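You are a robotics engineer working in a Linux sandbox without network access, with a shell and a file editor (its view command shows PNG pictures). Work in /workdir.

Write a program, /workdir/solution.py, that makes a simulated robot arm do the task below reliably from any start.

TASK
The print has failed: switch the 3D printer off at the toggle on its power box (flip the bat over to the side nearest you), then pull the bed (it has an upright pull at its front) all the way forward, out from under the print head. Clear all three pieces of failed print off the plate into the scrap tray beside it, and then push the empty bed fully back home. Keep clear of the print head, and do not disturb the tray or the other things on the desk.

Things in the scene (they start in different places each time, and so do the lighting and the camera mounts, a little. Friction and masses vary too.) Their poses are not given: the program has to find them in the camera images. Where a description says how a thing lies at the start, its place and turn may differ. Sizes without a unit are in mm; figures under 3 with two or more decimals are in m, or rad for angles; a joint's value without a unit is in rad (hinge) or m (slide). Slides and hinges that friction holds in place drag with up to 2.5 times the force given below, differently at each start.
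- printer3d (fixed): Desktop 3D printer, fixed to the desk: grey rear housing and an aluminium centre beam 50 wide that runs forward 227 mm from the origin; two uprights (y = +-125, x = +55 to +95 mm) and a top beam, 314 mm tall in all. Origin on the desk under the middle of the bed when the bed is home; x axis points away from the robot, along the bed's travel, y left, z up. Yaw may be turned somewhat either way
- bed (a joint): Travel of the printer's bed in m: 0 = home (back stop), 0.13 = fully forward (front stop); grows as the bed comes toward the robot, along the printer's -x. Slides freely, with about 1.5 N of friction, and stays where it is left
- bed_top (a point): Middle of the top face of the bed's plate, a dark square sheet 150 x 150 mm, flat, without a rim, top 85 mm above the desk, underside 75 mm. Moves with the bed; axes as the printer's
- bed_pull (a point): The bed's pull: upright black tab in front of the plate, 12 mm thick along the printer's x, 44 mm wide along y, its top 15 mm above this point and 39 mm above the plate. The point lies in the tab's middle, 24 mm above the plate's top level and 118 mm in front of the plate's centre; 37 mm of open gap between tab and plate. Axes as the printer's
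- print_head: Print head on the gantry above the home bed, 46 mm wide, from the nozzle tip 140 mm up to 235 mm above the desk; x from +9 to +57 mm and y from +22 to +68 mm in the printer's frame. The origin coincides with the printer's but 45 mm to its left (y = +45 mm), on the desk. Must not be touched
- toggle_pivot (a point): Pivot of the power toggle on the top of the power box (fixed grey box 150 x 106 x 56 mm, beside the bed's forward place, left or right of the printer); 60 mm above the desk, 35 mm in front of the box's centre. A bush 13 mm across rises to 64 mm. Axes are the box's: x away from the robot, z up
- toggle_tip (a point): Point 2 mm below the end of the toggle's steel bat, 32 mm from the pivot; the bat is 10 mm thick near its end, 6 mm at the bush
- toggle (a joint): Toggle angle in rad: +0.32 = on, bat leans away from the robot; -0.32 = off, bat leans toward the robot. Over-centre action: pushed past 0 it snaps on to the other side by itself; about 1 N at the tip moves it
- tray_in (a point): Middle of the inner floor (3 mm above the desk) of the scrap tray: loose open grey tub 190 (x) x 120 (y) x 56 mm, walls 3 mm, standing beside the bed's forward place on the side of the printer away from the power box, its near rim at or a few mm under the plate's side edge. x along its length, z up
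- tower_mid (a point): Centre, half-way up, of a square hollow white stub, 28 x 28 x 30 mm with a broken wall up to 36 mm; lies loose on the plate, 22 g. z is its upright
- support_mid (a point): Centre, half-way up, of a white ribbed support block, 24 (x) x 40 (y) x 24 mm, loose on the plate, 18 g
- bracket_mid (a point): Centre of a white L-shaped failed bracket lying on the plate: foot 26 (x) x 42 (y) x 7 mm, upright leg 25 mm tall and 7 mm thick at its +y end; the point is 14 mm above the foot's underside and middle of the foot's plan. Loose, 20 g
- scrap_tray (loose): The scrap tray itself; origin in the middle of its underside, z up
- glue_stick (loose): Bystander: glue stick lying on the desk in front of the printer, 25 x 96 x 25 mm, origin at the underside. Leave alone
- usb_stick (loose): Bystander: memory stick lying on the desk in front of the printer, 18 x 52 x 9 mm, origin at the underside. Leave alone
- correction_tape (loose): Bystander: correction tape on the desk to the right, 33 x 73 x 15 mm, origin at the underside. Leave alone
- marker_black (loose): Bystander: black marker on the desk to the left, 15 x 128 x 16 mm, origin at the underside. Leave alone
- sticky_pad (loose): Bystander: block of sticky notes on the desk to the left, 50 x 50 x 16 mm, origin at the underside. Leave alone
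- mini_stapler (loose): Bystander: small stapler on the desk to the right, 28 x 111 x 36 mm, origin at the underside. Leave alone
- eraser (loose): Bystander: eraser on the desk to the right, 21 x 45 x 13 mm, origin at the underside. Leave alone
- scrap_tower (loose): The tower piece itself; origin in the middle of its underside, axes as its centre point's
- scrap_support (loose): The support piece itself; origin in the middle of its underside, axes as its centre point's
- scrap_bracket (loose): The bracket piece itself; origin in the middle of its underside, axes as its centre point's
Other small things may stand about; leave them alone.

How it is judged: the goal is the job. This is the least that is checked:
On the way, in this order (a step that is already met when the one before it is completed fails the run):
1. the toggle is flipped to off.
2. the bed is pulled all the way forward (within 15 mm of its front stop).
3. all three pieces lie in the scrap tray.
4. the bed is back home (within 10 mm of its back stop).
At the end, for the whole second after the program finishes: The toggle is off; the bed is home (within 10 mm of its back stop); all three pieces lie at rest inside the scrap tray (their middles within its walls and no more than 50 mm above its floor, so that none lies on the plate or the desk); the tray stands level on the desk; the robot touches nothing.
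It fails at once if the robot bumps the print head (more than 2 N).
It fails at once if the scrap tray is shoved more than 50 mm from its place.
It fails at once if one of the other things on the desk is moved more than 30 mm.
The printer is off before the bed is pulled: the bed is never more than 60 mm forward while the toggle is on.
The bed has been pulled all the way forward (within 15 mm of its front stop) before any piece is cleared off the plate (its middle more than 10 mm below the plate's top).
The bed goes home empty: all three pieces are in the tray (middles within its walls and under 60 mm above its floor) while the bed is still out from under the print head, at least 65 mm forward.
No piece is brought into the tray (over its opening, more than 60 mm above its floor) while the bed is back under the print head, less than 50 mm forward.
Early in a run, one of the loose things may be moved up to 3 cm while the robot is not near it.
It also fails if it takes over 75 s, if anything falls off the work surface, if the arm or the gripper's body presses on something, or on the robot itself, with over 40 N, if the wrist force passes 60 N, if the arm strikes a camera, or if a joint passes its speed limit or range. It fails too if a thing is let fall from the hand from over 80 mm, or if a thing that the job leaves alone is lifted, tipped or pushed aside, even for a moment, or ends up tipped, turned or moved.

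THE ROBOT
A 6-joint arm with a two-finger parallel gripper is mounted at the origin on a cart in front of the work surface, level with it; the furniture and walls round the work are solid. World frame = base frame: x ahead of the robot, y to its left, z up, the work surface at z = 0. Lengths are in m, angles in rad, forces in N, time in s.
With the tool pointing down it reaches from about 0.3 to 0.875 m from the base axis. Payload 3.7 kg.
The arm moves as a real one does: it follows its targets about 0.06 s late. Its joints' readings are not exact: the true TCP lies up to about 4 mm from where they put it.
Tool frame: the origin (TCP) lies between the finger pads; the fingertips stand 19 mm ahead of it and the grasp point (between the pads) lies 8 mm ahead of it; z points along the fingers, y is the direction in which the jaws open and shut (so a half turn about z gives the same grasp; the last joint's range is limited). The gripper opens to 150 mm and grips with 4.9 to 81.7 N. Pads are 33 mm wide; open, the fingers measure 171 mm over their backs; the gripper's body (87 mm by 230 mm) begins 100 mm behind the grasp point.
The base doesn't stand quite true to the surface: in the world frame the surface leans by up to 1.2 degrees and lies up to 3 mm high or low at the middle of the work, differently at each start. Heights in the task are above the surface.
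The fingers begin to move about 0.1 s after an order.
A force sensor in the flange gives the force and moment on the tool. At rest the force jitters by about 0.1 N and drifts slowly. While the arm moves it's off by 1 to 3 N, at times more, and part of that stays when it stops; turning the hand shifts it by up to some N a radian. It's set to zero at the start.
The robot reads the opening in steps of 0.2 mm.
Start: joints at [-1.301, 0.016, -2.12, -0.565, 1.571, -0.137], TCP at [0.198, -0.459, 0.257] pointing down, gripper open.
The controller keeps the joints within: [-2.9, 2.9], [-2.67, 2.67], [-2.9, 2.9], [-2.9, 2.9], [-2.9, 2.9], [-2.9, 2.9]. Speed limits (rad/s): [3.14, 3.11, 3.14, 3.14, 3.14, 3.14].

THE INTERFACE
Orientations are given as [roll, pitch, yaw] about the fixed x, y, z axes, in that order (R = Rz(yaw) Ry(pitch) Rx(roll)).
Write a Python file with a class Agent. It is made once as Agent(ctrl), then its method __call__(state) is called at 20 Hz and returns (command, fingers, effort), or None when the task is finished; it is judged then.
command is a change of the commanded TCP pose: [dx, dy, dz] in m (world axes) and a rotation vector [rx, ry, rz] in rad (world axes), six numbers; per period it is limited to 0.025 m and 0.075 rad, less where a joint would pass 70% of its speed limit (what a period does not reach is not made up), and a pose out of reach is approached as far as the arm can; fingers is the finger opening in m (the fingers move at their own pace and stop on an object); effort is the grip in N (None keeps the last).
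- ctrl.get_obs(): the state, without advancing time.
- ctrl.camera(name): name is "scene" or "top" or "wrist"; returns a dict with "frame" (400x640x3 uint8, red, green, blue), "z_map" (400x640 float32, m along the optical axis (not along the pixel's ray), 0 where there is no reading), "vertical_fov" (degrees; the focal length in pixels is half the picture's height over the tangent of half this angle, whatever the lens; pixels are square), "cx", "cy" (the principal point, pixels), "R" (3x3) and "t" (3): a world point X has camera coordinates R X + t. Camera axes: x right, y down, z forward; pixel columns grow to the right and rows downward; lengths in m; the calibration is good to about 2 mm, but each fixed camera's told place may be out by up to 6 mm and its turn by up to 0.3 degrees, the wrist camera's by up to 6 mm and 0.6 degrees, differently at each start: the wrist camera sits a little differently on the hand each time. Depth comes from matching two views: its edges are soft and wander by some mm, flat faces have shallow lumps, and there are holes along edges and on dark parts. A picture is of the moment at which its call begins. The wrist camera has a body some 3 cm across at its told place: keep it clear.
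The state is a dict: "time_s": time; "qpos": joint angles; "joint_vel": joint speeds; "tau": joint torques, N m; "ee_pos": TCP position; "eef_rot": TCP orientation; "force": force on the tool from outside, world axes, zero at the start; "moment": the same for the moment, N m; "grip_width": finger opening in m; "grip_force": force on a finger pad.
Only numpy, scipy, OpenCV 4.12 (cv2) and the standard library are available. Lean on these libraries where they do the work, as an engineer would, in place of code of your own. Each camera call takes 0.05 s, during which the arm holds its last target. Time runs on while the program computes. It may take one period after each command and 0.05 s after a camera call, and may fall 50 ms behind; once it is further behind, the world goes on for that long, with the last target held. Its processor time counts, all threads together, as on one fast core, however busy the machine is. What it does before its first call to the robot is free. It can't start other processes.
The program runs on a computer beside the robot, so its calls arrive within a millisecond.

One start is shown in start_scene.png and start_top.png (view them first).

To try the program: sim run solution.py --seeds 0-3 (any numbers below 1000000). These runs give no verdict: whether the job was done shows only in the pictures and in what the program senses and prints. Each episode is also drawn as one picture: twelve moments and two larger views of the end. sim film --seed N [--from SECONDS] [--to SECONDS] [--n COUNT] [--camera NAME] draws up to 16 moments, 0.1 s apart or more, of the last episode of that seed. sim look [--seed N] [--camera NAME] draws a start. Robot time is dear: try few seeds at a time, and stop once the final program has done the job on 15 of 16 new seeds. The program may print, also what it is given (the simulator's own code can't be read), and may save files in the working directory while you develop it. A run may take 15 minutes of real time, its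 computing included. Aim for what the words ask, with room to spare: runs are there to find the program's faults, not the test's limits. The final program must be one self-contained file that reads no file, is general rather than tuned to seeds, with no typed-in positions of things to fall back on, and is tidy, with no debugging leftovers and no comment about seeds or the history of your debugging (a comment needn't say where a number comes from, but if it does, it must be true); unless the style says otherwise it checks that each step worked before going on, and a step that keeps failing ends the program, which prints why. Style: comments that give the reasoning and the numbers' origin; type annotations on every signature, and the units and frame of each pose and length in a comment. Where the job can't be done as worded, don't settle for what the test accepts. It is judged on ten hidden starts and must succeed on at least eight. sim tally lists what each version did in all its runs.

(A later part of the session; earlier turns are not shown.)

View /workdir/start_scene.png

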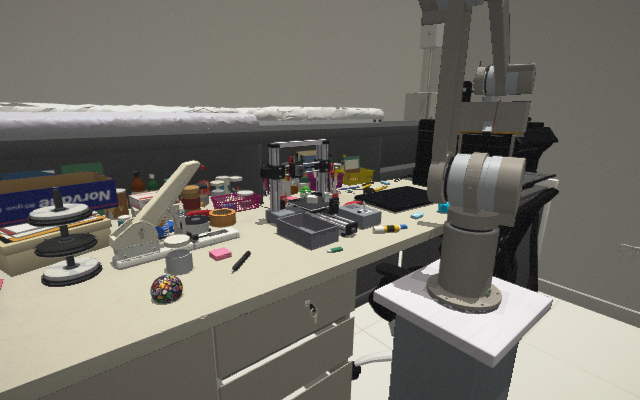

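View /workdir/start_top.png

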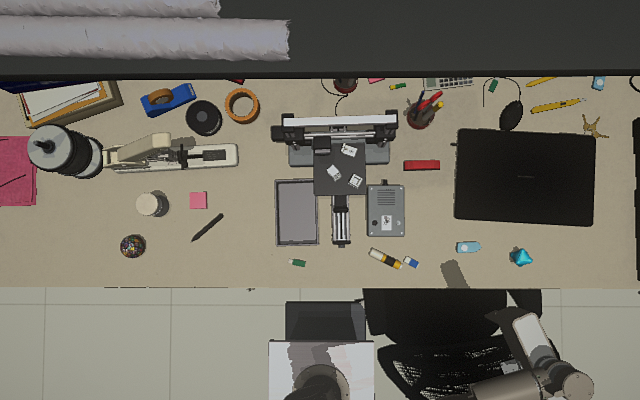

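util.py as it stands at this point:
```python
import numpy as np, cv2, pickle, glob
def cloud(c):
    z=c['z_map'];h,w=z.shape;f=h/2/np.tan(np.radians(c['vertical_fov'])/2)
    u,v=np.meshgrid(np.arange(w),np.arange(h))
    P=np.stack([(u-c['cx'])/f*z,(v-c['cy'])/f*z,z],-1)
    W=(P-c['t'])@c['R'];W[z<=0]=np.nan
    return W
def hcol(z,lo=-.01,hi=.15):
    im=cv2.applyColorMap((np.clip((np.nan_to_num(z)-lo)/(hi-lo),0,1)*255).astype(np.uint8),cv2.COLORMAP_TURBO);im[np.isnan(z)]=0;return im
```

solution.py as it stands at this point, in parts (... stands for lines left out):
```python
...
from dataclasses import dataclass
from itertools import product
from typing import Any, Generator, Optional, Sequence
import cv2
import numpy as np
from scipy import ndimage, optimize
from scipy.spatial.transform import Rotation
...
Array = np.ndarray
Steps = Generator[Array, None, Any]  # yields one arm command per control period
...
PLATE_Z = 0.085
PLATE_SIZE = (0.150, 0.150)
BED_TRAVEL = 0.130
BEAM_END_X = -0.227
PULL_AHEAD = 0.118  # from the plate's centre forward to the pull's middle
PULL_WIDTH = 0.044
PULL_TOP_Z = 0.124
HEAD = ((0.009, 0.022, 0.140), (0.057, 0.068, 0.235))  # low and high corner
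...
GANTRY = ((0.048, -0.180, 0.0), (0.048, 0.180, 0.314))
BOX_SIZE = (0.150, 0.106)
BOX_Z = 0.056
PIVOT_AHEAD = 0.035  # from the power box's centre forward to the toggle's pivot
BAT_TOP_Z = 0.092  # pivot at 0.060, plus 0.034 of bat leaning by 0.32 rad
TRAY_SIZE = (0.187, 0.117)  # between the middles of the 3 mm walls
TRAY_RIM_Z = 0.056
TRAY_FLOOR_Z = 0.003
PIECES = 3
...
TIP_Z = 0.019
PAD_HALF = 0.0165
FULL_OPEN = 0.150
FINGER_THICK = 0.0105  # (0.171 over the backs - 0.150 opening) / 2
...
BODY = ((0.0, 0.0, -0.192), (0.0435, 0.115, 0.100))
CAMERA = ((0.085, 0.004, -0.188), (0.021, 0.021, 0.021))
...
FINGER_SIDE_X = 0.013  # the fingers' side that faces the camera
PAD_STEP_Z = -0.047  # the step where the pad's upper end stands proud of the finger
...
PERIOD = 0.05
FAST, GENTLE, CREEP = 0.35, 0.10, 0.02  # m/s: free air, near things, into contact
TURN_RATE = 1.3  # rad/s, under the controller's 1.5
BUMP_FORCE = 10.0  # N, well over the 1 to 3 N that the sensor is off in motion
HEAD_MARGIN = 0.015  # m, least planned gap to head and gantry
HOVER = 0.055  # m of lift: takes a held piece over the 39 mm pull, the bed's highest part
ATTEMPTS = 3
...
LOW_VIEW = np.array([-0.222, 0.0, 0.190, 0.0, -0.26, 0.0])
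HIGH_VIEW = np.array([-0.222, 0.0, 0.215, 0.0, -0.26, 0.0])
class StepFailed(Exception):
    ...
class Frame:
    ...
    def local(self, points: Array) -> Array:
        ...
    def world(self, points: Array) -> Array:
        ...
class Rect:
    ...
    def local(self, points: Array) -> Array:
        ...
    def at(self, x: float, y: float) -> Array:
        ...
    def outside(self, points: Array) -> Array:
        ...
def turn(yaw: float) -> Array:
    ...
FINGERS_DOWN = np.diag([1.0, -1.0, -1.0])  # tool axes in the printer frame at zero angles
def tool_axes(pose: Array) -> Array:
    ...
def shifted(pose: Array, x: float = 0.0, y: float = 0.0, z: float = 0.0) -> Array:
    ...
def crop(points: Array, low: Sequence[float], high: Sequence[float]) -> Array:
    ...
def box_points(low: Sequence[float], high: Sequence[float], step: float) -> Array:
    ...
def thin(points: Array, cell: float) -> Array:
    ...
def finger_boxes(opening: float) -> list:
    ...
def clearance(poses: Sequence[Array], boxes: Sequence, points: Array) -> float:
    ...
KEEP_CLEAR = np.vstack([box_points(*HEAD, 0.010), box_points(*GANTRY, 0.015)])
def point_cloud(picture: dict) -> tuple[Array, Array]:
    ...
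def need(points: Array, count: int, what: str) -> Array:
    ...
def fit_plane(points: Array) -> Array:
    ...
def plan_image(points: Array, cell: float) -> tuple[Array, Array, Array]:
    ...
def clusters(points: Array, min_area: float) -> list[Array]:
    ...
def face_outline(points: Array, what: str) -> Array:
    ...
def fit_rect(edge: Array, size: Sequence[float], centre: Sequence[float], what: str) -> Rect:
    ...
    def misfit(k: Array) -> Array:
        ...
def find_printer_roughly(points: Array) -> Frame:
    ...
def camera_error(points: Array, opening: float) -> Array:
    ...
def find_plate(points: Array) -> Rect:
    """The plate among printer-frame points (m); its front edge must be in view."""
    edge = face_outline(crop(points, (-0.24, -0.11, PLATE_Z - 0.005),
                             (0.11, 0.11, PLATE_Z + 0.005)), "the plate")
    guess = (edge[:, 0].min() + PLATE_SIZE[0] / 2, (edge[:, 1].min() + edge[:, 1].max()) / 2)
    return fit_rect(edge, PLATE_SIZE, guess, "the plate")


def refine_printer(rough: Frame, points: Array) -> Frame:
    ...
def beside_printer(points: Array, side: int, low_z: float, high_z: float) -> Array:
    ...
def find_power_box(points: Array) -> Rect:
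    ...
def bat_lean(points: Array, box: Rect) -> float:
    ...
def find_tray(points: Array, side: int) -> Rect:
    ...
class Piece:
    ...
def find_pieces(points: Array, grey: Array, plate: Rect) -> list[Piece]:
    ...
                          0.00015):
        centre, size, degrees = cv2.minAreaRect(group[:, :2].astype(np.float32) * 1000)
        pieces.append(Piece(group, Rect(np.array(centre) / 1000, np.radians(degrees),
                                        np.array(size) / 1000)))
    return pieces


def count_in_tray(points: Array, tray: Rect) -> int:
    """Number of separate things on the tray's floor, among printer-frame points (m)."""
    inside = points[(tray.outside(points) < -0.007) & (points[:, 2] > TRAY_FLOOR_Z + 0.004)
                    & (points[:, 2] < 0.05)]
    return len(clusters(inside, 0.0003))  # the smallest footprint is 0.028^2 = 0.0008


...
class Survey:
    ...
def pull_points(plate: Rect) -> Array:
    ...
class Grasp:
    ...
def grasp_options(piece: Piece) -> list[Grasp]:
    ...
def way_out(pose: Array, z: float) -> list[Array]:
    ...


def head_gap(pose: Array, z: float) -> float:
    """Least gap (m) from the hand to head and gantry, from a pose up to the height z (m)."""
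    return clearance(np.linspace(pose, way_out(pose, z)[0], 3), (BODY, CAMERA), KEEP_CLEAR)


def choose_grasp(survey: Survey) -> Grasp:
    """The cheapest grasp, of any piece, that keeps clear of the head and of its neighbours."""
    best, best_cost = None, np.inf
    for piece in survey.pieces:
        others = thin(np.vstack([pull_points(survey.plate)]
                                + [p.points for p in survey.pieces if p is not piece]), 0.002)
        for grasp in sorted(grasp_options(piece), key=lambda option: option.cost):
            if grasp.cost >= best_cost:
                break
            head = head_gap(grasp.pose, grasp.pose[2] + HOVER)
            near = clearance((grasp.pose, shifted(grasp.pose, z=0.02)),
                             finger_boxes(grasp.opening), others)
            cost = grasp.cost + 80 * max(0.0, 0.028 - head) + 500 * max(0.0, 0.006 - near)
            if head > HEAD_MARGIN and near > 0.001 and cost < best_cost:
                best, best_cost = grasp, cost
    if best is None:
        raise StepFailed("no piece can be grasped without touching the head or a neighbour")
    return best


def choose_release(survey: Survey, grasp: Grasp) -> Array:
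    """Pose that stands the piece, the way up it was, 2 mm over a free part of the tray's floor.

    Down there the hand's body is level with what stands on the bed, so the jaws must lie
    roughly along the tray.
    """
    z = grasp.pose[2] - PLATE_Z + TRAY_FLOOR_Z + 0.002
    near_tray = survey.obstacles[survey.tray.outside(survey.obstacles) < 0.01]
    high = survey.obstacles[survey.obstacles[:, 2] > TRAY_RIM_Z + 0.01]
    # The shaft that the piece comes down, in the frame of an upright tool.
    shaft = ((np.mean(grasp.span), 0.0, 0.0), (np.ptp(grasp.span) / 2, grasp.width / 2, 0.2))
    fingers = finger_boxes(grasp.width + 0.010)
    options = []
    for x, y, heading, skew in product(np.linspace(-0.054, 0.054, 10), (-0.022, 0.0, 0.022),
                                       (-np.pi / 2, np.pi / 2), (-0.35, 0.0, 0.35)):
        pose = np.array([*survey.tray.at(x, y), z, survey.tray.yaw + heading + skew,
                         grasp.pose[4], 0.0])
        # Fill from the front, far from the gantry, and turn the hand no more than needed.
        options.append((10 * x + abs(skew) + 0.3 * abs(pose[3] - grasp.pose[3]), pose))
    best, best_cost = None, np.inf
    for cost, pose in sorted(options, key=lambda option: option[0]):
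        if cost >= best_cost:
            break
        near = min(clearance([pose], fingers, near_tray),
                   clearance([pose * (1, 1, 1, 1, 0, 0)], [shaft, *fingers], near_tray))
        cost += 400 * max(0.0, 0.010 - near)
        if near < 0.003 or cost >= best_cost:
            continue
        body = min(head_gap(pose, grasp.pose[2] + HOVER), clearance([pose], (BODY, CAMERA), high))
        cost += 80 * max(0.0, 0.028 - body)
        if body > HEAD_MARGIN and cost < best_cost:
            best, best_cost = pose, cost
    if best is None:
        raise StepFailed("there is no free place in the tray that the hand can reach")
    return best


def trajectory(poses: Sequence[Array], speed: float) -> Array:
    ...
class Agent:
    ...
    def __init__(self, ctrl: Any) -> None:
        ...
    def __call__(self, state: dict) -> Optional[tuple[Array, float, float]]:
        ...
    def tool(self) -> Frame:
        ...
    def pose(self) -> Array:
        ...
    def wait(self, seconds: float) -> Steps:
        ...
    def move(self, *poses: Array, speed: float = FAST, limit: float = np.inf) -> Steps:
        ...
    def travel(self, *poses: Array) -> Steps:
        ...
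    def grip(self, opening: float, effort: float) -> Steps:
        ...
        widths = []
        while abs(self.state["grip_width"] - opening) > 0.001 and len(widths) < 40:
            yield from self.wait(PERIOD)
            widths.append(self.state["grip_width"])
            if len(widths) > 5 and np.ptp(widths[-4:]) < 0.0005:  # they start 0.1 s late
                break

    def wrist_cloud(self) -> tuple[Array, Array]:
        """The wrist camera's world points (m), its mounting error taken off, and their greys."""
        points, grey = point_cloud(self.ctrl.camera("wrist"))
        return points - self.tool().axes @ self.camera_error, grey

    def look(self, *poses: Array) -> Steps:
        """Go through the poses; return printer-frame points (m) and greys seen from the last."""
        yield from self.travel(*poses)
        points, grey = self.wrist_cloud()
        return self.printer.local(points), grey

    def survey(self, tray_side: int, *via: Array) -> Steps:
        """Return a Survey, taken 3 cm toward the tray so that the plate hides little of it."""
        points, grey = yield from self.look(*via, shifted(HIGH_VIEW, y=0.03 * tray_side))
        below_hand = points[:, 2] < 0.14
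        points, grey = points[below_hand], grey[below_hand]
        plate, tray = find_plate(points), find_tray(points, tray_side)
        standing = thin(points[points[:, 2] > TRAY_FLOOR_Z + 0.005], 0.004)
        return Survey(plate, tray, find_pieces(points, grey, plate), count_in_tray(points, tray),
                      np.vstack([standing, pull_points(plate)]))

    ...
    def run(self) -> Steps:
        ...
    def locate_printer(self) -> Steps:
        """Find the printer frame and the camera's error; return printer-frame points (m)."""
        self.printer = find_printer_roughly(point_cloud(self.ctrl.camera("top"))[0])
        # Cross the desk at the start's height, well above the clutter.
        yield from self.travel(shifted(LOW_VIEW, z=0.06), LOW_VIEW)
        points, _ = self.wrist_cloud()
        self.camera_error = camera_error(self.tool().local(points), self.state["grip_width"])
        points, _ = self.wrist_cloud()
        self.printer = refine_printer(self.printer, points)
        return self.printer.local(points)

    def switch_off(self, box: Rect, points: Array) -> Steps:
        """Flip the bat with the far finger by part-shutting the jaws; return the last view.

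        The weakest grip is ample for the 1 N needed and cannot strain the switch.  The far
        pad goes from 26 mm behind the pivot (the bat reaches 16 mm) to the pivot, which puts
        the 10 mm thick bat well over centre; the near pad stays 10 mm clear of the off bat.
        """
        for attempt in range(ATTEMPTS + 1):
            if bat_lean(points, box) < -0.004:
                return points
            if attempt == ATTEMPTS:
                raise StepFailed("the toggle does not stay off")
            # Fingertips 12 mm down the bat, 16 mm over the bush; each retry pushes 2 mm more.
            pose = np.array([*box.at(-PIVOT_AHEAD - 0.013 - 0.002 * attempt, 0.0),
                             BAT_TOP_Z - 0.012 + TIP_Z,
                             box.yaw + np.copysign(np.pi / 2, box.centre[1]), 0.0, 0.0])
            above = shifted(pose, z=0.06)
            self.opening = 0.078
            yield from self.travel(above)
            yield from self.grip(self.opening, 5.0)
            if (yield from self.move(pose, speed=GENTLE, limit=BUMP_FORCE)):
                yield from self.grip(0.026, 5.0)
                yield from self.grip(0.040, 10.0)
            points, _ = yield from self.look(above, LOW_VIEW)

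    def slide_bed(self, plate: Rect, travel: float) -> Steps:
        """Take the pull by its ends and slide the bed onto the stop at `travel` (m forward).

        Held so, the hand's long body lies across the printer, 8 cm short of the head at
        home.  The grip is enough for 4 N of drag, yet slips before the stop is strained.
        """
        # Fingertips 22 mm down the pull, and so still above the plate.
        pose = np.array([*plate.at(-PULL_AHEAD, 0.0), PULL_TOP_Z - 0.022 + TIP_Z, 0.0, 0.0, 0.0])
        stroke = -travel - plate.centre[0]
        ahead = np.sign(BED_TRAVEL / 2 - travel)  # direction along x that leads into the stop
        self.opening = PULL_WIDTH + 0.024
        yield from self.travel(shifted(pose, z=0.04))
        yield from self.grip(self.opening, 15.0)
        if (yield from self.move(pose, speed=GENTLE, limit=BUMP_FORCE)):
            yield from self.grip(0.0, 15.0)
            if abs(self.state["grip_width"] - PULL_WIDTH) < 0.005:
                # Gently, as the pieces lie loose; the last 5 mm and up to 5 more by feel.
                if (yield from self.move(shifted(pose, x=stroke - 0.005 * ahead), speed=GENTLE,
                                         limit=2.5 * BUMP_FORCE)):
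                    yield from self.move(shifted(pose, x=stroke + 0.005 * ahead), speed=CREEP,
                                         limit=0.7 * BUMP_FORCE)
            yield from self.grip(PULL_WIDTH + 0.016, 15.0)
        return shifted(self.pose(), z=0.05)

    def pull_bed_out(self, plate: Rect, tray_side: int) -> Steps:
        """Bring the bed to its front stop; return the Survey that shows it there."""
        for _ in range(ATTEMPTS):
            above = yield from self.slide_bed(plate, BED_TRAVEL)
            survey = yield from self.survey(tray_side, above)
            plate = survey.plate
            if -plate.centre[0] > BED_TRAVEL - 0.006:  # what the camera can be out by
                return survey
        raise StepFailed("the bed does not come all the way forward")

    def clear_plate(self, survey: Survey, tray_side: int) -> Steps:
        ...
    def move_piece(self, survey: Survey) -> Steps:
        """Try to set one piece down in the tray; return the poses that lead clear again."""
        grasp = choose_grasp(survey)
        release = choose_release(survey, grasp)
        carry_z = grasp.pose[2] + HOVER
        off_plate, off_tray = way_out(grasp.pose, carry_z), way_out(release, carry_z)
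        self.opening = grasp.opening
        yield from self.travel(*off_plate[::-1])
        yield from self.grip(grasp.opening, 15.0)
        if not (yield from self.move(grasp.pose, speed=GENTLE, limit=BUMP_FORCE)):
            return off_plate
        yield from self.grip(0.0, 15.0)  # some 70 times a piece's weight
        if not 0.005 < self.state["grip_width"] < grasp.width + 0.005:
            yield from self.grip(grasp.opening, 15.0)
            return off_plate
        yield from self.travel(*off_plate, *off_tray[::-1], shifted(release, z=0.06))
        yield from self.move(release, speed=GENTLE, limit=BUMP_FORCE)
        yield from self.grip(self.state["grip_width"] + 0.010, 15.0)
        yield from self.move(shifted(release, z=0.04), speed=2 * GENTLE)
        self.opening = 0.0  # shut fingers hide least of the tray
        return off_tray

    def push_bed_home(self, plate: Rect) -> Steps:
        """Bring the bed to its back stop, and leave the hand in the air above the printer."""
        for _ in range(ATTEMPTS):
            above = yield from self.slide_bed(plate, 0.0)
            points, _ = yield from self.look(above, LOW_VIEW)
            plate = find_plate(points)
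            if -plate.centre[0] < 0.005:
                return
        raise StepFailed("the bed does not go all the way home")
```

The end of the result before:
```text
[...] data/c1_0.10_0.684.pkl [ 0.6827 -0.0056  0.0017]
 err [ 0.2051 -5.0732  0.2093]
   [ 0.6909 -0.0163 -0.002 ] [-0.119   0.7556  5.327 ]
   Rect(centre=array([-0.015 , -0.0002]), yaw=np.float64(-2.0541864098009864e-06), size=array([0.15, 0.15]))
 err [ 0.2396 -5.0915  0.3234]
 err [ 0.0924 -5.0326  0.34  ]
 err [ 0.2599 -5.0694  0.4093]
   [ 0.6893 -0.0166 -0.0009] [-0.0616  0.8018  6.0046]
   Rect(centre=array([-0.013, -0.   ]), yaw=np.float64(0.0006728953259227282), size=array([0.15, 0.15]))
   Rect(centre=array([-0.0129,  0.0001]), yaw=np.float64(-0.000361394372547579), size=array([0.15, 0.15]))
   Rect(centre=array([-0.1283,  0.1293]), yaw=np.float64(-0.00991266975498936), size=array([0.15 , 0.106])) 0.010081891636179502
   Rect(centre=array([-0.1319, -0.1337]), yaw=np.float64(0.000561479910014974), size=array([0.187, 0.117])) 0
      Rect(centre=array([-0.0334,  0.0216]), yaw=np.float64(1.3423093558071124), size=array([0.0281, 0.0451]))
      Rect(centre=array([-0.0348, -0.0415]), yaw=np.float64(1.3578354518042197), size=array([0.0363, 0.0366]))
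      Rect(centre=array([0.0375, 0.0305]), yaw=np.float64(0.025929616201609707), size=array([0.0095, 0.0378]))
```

```bash
cd /workdir; python3 - <<'E'
s=open('solution.py').read()
s=s.replace('''    guess = (edge[:, 0].min() + PLATE''','''    edge = edge[edge[:, 0] < edge[:, 0].max() - 0.015]  # the back may be the picture's border
    guess = (edge[:, 0].min() + PLATE''')
open('solution.py','w').write(s)
E
cat > t2.py <<'E'
from util import *
from solution import *
np.set_printoptions(precision=4,suppress=True,linewidth=200)
rows=[]
for fn in sorted(glob.glob('data/c1*')):
    d=pickle.load(open(fn,'rb'));F=find_printer_roughly(point_cloud(d['top'])[0]);print(fn,F.origin);row=[]
    for k in (0,3,4):
        c=d['w'][k];st=c['st'];T=Frame(st['ee_pos'],Rotation.from_euler('xyz',st['eef_rot']).as_matrix())
        P,g=point_cloud(c)
        if k<4: e=camera_error(T.local(P),.15)
        P=P-T.axes@e
        G=refine_printer(F,P);print('  ',G.origin,Rotation.from_matrix(G.axes).as_euler('xyz',degrees=True))
        Q=G.local(P);pl=find_plate(Q);print(pl)
        im=np.zeros((600,600,3),np.uint8)
        def px(p):
            p=np.atleast_2d(p);return np.clip(np.c_[300-p[:,1]*3400,300-(p[:,0]-pl.centre[0])*3400].astype(int),0,599)
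        m=abs(Q[:,2]-.085)<.005;u=px(Q[m]);im[u[:,1],u[:,0]]=(120,0,0)
        m=(Q[:,2]>.089)&(Q[:,2]<.135);u=px(Q[m]);im[u[:,1],u[:,0]]=g[m,None]
        im=cv2.dilate(im,np.ones((2,2)))
        for r in [pl]+[p.footprint for p in find_pieces(Q,g,pl)]:
            cv2.polylines(im,[px([r.at(a*r.size[0]/2,b*r.size[1]/2) for a,b in((1,1),(1,-1),(-1,-1),(-1,1))])],True,(0,0,255))
        row.append(im)
    rows.append(np.hstack(row))
cv2.imwrite('v.png',np.vstack(rows))
E
python3 t2.py
```

View /workdir/v.png

```text
data/c1_-0.10_0.685.pkl [0.6824 0.0017 0.0017]
   [ 0.687  -0.0048  0.0028] [ 0.5087 -0.4568 -6.7247]
Rect(centre=array([-0.0109, -0.0001]), yaw=np.float64(0.0003595125298680527), size=array([0.15, 0.15]))
   [ 0.6875 -0.0038  0.0034] [ 0.4956 -0.4376 -6.1457]
Rect(centre=array([-0.0119,  0.0002]), yaw=np.float64(-0.004413123027513549), size=array([0.15, 0.15]))
   [ 0.6877 -0.0032  0.0034] [ 0.4667 -0.3361 -6.1612]
Rect(centre=array([-0.012 ,  0.0002]), yaw=np.float64(-0.001875440237740421), size=array([0.15, 0.15]))
data/c1_0.10_0.667.pkl [0.6679 0.0051 0.0111]
   [0.6719 0.0082 0.0053] [ 1.1753 -0.239   5.2897]
Rect(centre=array([-0.0049, -0.    ]), yaw=np.float64(-0.0008055801891407444), size=array([0.15, 0.15]))
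   [0.6691 0.0058 0.0054] [ 1.2195 -0.2063  5.0481]
Rect(centre=array([-0.0017, -0.0001]), yaw=np.float64(-0.000739756986615919), size=array([0.15, 0.15]))
   [0.6674 0.0056 0.0054] [ 1.2378 -0.0971  4.9857]
Rect(centre=array([-0.0004,  0.0002]), yaw=np.float64(-0.00038176455679980194), size=array([0.15, 0.15]))
data/c1_0.10_0.684.pkl [ 0.6827 -0.0056  0.0017]
   [ 0.6911 -0.0161 -0.002 ] [-0.1092  0.7571  6.0702]
Rect(centre=array([-0.014 , -0.0001]), yaw=np.float64(0.00046665083929703946), size=array([0.15, 0.15]))
   [ 0.6893 -0.0166 -0.0009] [-0.061   0.8018  6.0489]
Rect(centre=array([-0.013 , -0.0001]), yaw=np.float64(-0.0010267589199687498), size=array([0.15, 0.15]))
   [ 0.6901 -0.017  -0.0007] [-0.1522  0.9146  5.9874]
Rect(centre=array([-0.0137, -0.    ]), yaw=np.float64(0.0027042156021418826), size=array([0.15, 0.15]))
```

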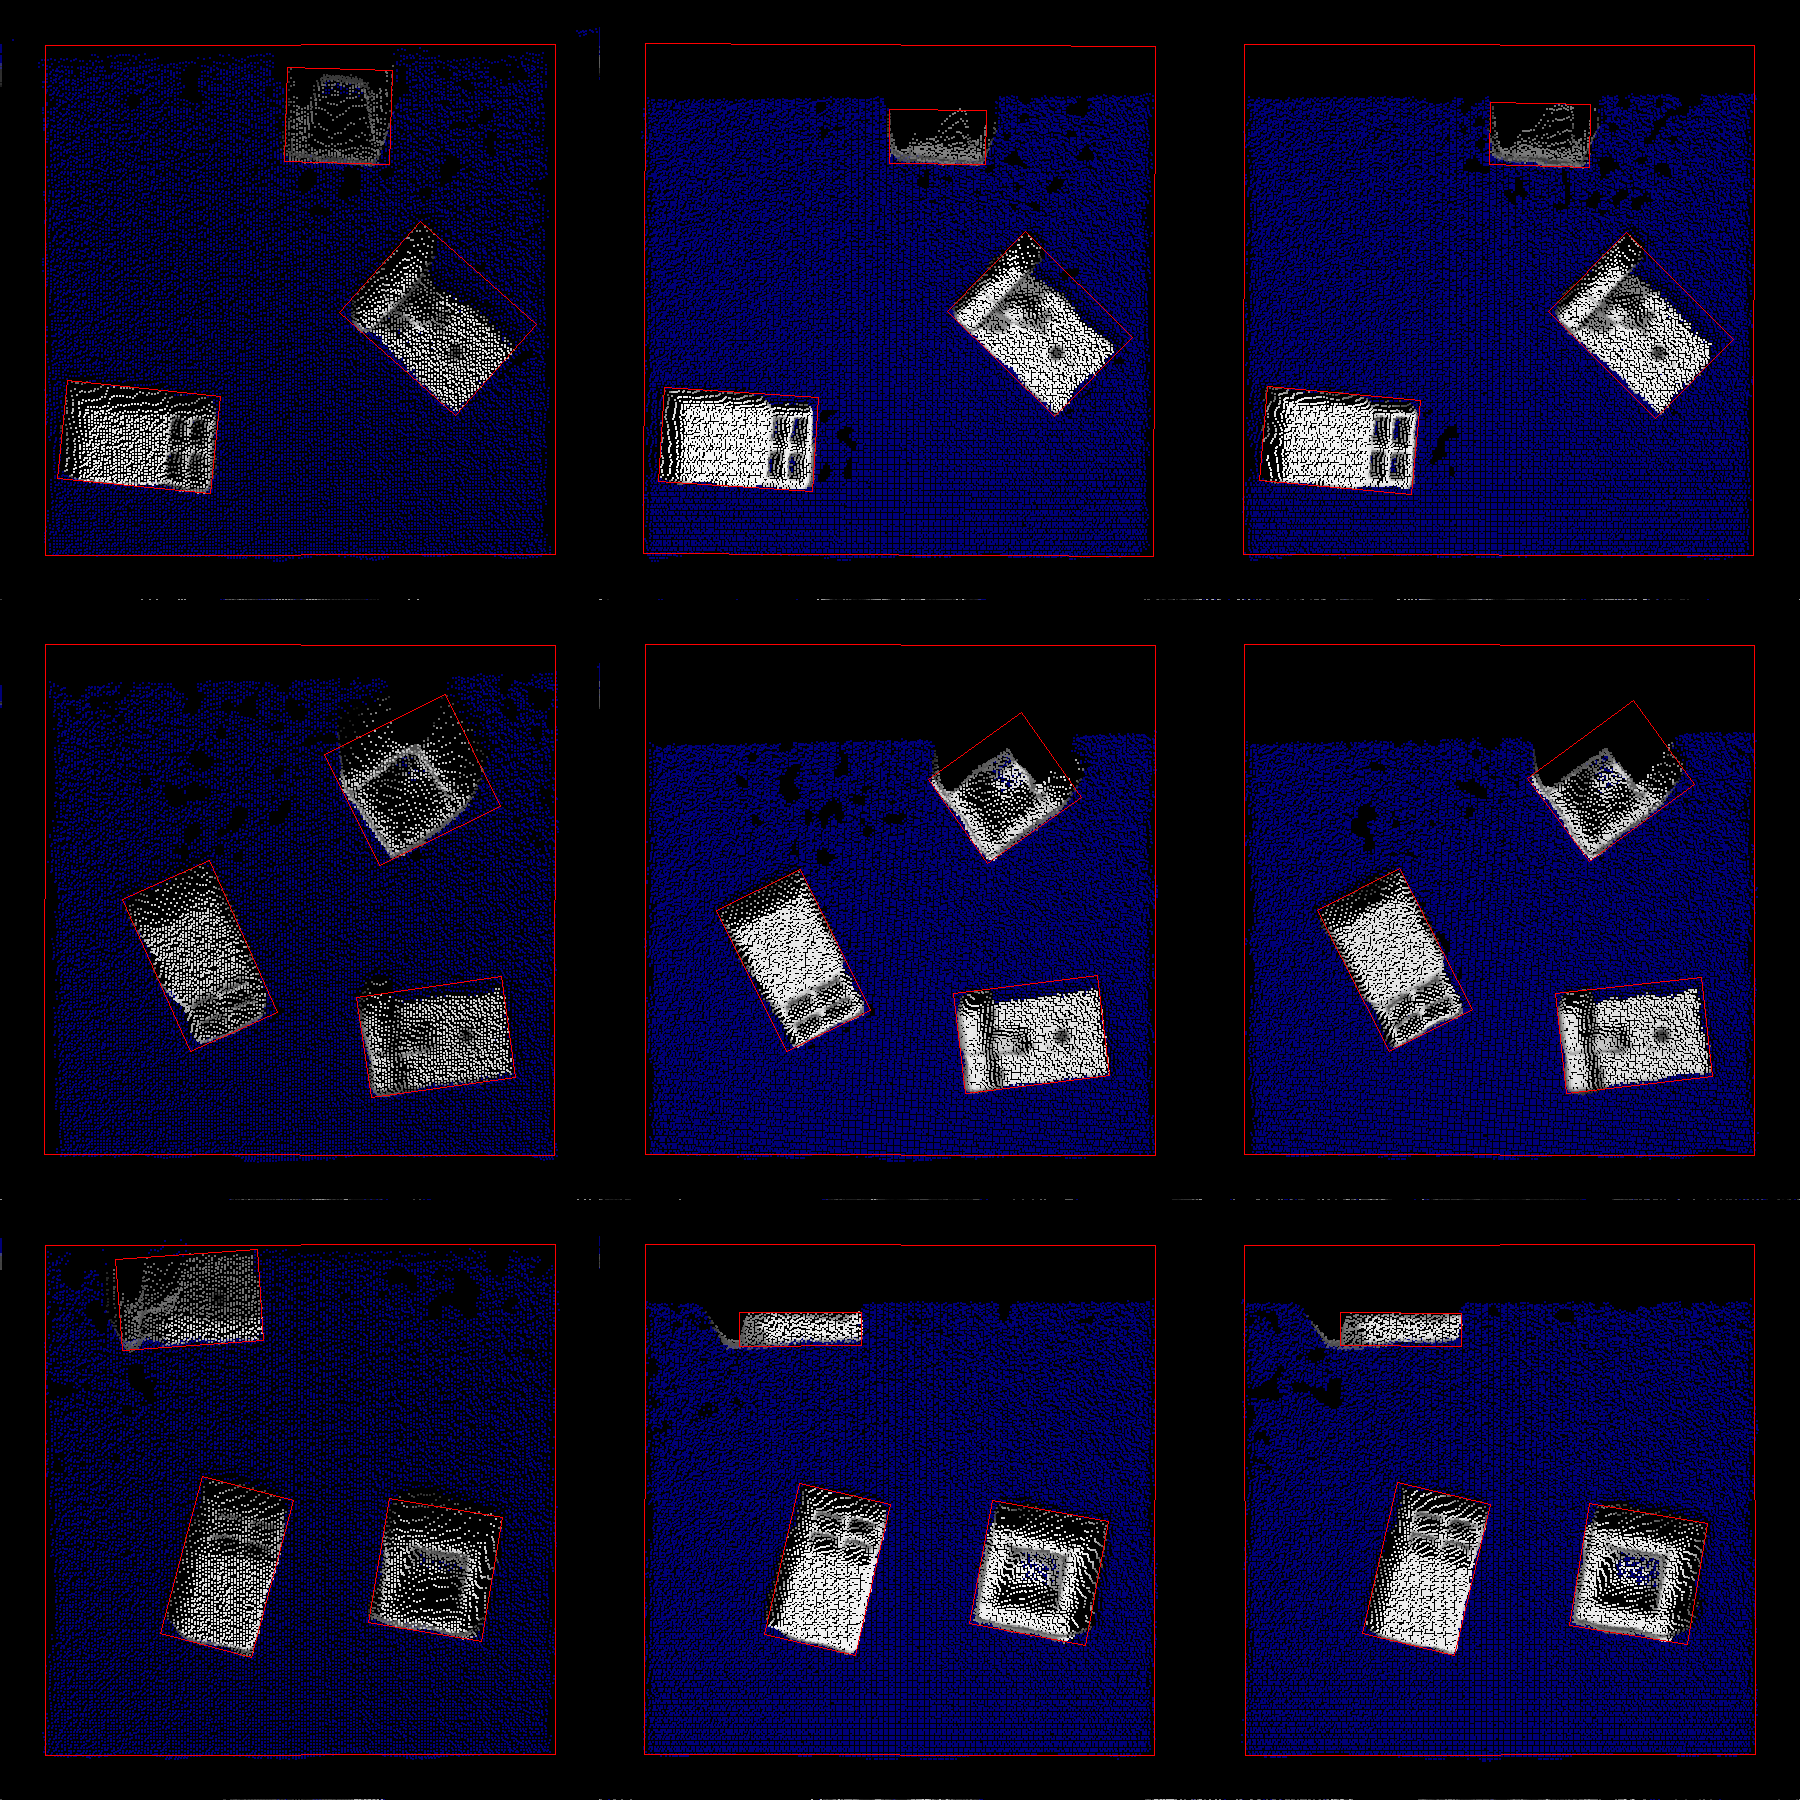

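```bash
cd /workdir; python3 - <<'E'
s=open('solution.py').read()
s=s.replace('''def need(''','''def unsmear(picture: dict) -> dict:
    """A straight-down picture with the rounded-off far edges of things lifted back up.

    Soft depth edges sink along the ray, which stretches a thing away from the picture's
    centre.  Each pixel takes the least depth of the 4 pixels on its way to the centre.
    That lifts a fringe of background too, so the result is for use with a colour mask.
    """
    depth = np.where(picture["z_map"] > 0, picture["z_map"], np.inf).astype(np.float32)
    row, col = np.indices(depth.shape, np.float32)
    bearing = np.arctan2(row - np.float32(picture["cy"]), col - np.float32(picture["cx"]))
    right, down = np.cos(bearing), np.sin(bearing)
    nearest = np.min([cv2.remap(depth, col - k * right, row - k * down, cv2.INTER_NEAREST)
                      for k in range(5)], axis=0)
    return {**picture, "z_map": np.nan_to_num(nearest, posinf=0.0)}


def need(''',1)
s=s.replace('''    def wrist_cloud(self) -> tuple[Array, Array]:
        """The wrist camera's world points (m), its mounting error taken off, and their greys."""
        points, grey = point_cloud(self.ctrl.camera("wrist"))
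        return points - self.tool().axes @ self.camera_error, grey

    def look(self, *poses: Array) -> Steps:
        """Go through the poses; return printer-frame points (m) and greys seen from the last."""
        yield from self.travel(*poses)
        points, grey = self.wrist_cloud()
        return self.printer.local(points), grey
''','''    def scene_points(self, picture: dict) -> tuple[Array, Array]:
        """Printer-frame points (m) and greys of what a wrist picture shows below the fingers."""
        points, grey = point_cloud(picture)
        points = self.printer.local(points - self.tool().axes @ self.camera_error)
        below = points[:, 2] < 0.14
        return points[below], grey[below]

    def look(self, *via: Array) -> Steps:
        """Go by way of the poses to the low view; return its printer-frame points (m)."""
        yield from self.travel(*via, LOW_VIEW)
        return self.scene_points(self.ctrl.camera("wrist"))[0]
''')
s=s.replace('''        points, grey = yield from self.look(*via, shifted(HIGH_VIEW, y=0.03 * tray_side))
        below_hand = points[:, 2] < 0.14
        points, grey = points[below_hand], grey[below_hand]
        plate, tray = find_plate(points), find_tray(points, tray_side)
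''','''        yield from self.travel(*via, shifted(HIGH_VIEW, y=0.03 * tray_side))
        picture = self.ctrl.camera("wrist")
        points, _ = self.scene_points(picture)
        plate, tray = find_plate(points), find_tray(points, tray_side)
        pieces = find_pieces(*self.scene_points(unsmear(picture)), plate)
''')
s=s.replace("Survey(plate, tray, find_pieces(points, grey, plate), count","Survey(plate, tray, pieces, count")
s=s.replace('''        points, _ = self.wrist_cloud()
        self.camera_error = camera_error(self.tool().local(points), self.state["grip_width"])
        points, _ = self.wrist_cloud()
''','''        points, _ = point_cloud(self.ctrl.camera("wrist"))
        self.camera_error = camera_error(self.tool().local(points), self.state["grip_width"])
        points -= self.tool().axes @ self.camera_error
''')
s=s.replace("points, _ = yield from self.look(above, LOW_VIEW)","points = yield from self.look(above)")
s=s.replace('''        return shifted(self.pose(), z=0.05)
''','''        yield from self.move(shifted(self.pose(), z=0.04), speed=2 * GENTLE)
''')
s=s.replace('''            above = yield from self.slide_bed(plate, BED_TRAVEL)
            survey = yield from self.survey(tray_side, above)''','''            yield from self.slide_bed(plate, BED_TRAVEL)
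            survey = yield from self.survey(tray_side)''')
s=s.replace('''            above = yield from self.slide_bed(plate, 0.0)
            points = yield from self.look(above)
''','''            yield from self.slide_bed(plate, 0.0)
            points = yield from self.look()
''')
s=s.replace('''        self.opening = 0.0  # shut fingers hide least of the tray
''','')
s=s.replace('''        yield from self.travel(*via, shifted(HIGH''','''        self.opening = 0.0  # shut fingers hide least
        yield from self.travel(*via, shifted(HIGH''')
open('solution.py','w').write(s)
E
cat > wrap.txt <<'E'

import pickle, time
np.set_printoptions(precision=4,suppress=True,linewidth=200)
_A=Agent; _cur=[None]
def _log(name,fmt):
    f=globals()[name]
    def g(*a):
        t=time.process_time();r=f(*a);print(f"{_cur[0].state['time_s']:.1f} {name} [{time.process_time()-t:.2f}]",fmt(r,a));return r
    globals()[name]=g
_log('camera_error',lambda r,a:r*1e3)
_log('bat_lean',lambda r,a:round(r*1e3,1))
_log('find_plate',lambda r,a:(r.centre*1e3,round(np.degrees(r.yaw),2)))
_log('count_in_tray',lambda r,a:(r,a[1].centre*1e3,round(np.degrees(a[1].yaw),1)))
_log('find_pieces',lambda r,a:[(np.r_[p.footprint.centre,p.footprint.size]*1e3).round().tolist() for p in r])
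_log('choose_grasp',lambda r,a:(r.pose,'w %.4f o %.4f c %.2f head %.3f'%(r.width,r.opening,r.cost,head_gap(r.pose,r.pose[2]+HOVER))))
_log('choose_release',lambda r,a:r)
class _C:
    def __init__(s,c,a): s.c=c;s.a=a;s.pics=[]
    def get_obs(s): return s.c.get_obs()
    def camera(s,n):
        p=s.c.camera(n);s.pics.append({**p,'st':s.a.state,'name':n});return p
class Agent(_A):
    def __init__(s,c):
        super().__init__(_C(c,s));_cur[0]=s;s.tr=[]
    def move(s,*p,**k):
        f=np.array(s.state['force']);n=len(s.tr)
        r=yield from super().move(*p,**k)
        if 'limit' in k:
            F=np.array([t['force'] for t in s.tr[n:]])-f;m=F[np.linalg.norm(F,axis=1).argmax()]
            if not r or np.linalg.norm(m)>4: print(f"   {s.state['time_s']:.1f} guarded",r,m.round(1),'left',((p[-1]-s.pose())[:3]*1e3).round(1))
        return r
    def grip(s,o,e):
        f=np.array(s.state['force'])
        yield from super().grip(o,e)
        if o==0 or abs(s.state['grip_width']-o)>.001: print(f"   {s.state['time_s']:.1f} grip {o:.4f} -> {s.state['grip_width']:.4f}",(s.state['force']-f).round(1))
    def __call__(s,st):
        s.tr.append({**st,'tgt':s.target.origin})
        r=None
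        try: r=super().__call__(st)
        finally:
            if r is None:
                o=s.printer.origin;fn=f'/workdir/data/r_{o[0]*1e3:.0f}_{o[1]*1e3:.0f}.pkl';print(fn)
                pickle.dump(dict(pics=s.ctrl.pics,tr=s.tr,F=(o,s.printer.axes),e=s.camera_error),open(fn,'wb'))
        return r
E
cat solution.py wrap.txt > dev.py; sim run dev.py --seeds 0
```

```text
seed 0: ran (30.52 s, 0.82 s of it while the program computed)
  peaks (forces smoothed over 0.04 s; joint_speed as a share of its limit): {'wrist_N': 33.4, 'joint_speed': 0.52}
  printed:
    2.4 camera_error [0.01] [-0.0837  0.7588 -1.5647]
    2.4 find_plate [0.02] (array([-1.6033,  3.0647]), np.float64(-0.57))
    2.4 bat_lean [0.01] 10.6
    8.2 bat_lean [0.01] -6.8
    8.2 find_plate [0.02] (array([-4.2318,  0.5213]), np.float64(-0.05))
       10.1 grip 0.0000 -> 0.0441 [ -0.  -11.5 -11.2]
       11.7 guarded True [4.6 1.9 0.1] left [-0.  0.  0.]
       12.1 guarded False [ 13.3  -2.  -11.5] left [-4.  0.  0.]
    13.6 find_plate [0.02] (array([-128.8836,   -0.8288]), np.float64(0.13))
    13.6 find_pieces [0.02] [[-170.0, -41.0, 27.0, 44.0], [-149.0, 28.0, 43.0, 27.0], [-96.0, -31.0, 33.0, 34.0]]
    13.6 count_in_tray [0.02] (0, array([-123.954,  129.477]), np.float64(-0.5))
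    13.6 choose_grasp [0.02] (array([-0.1482,  0.0285,  0.108 ,  0.4652, -0.    ,  0.    ]), 'w 0.0273 o 0.0453 c 0.32 head 0.065')
    13.6 choose_release [0.01] [-0.1658  0.1518  0.028   1.562  -0.      0.    ]
       15.9 grip 0.0000 -> 0.0239 [-0.4  0.  -0.7]
    21.1 find_plate [0.02] (array([-128.7379,   -0.2396]), np.float64(-0.21))
    21.1 find_pieces [0.02] [[-171.0, -41.0, 27.0, 44.0], [-97.0, -31.0, 32.0, 32.0]]
    21.1 count_in_tray [0.02] (1, array([-123.9229,  129.7398]), np.float64(-0.7))
    21.1 choose_grasp [0.01] (array([-0.0964, -0.0311,  0.108 ,  0.5826, -0.    ,  0.    ]), 'w 0.0320 o 0.0500 c 0.38 head 0.042')
    21.1 choose_release [0.03] [-0.1057  0.1515  0.028   1.5587 -0.      0.    ]
       23.6 grip 0.0000 -> 0.0280 [ 0.2 -0.2 -0.4]
    29.0 find_plate [0.02] (array([-128.8697,   -1.7166]), np.float64(0.5))
    29.0 find_pieces [0.01] [[-170.0, -41.0, 27.0, 43.0]]
    29.0 count_in_tray [0.01] (2, array([-124.0591,  129.7723]), np.float64(-0.7))
    29.0 choose_grasp [0.01] (array([-0.1716, -0.0327,  0.108 , -1.4208, -0.    ,  0.    ]), 'w 0.0273 o 0.0453 c 0.41 head 0.072')
    Stopped: there is no free place in the tray that the hand can reach.
    /workdir/data/r_670_8.pkl
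seed 0 drawn, picture: /workdir/pics/film_5_0.png
1 run
```

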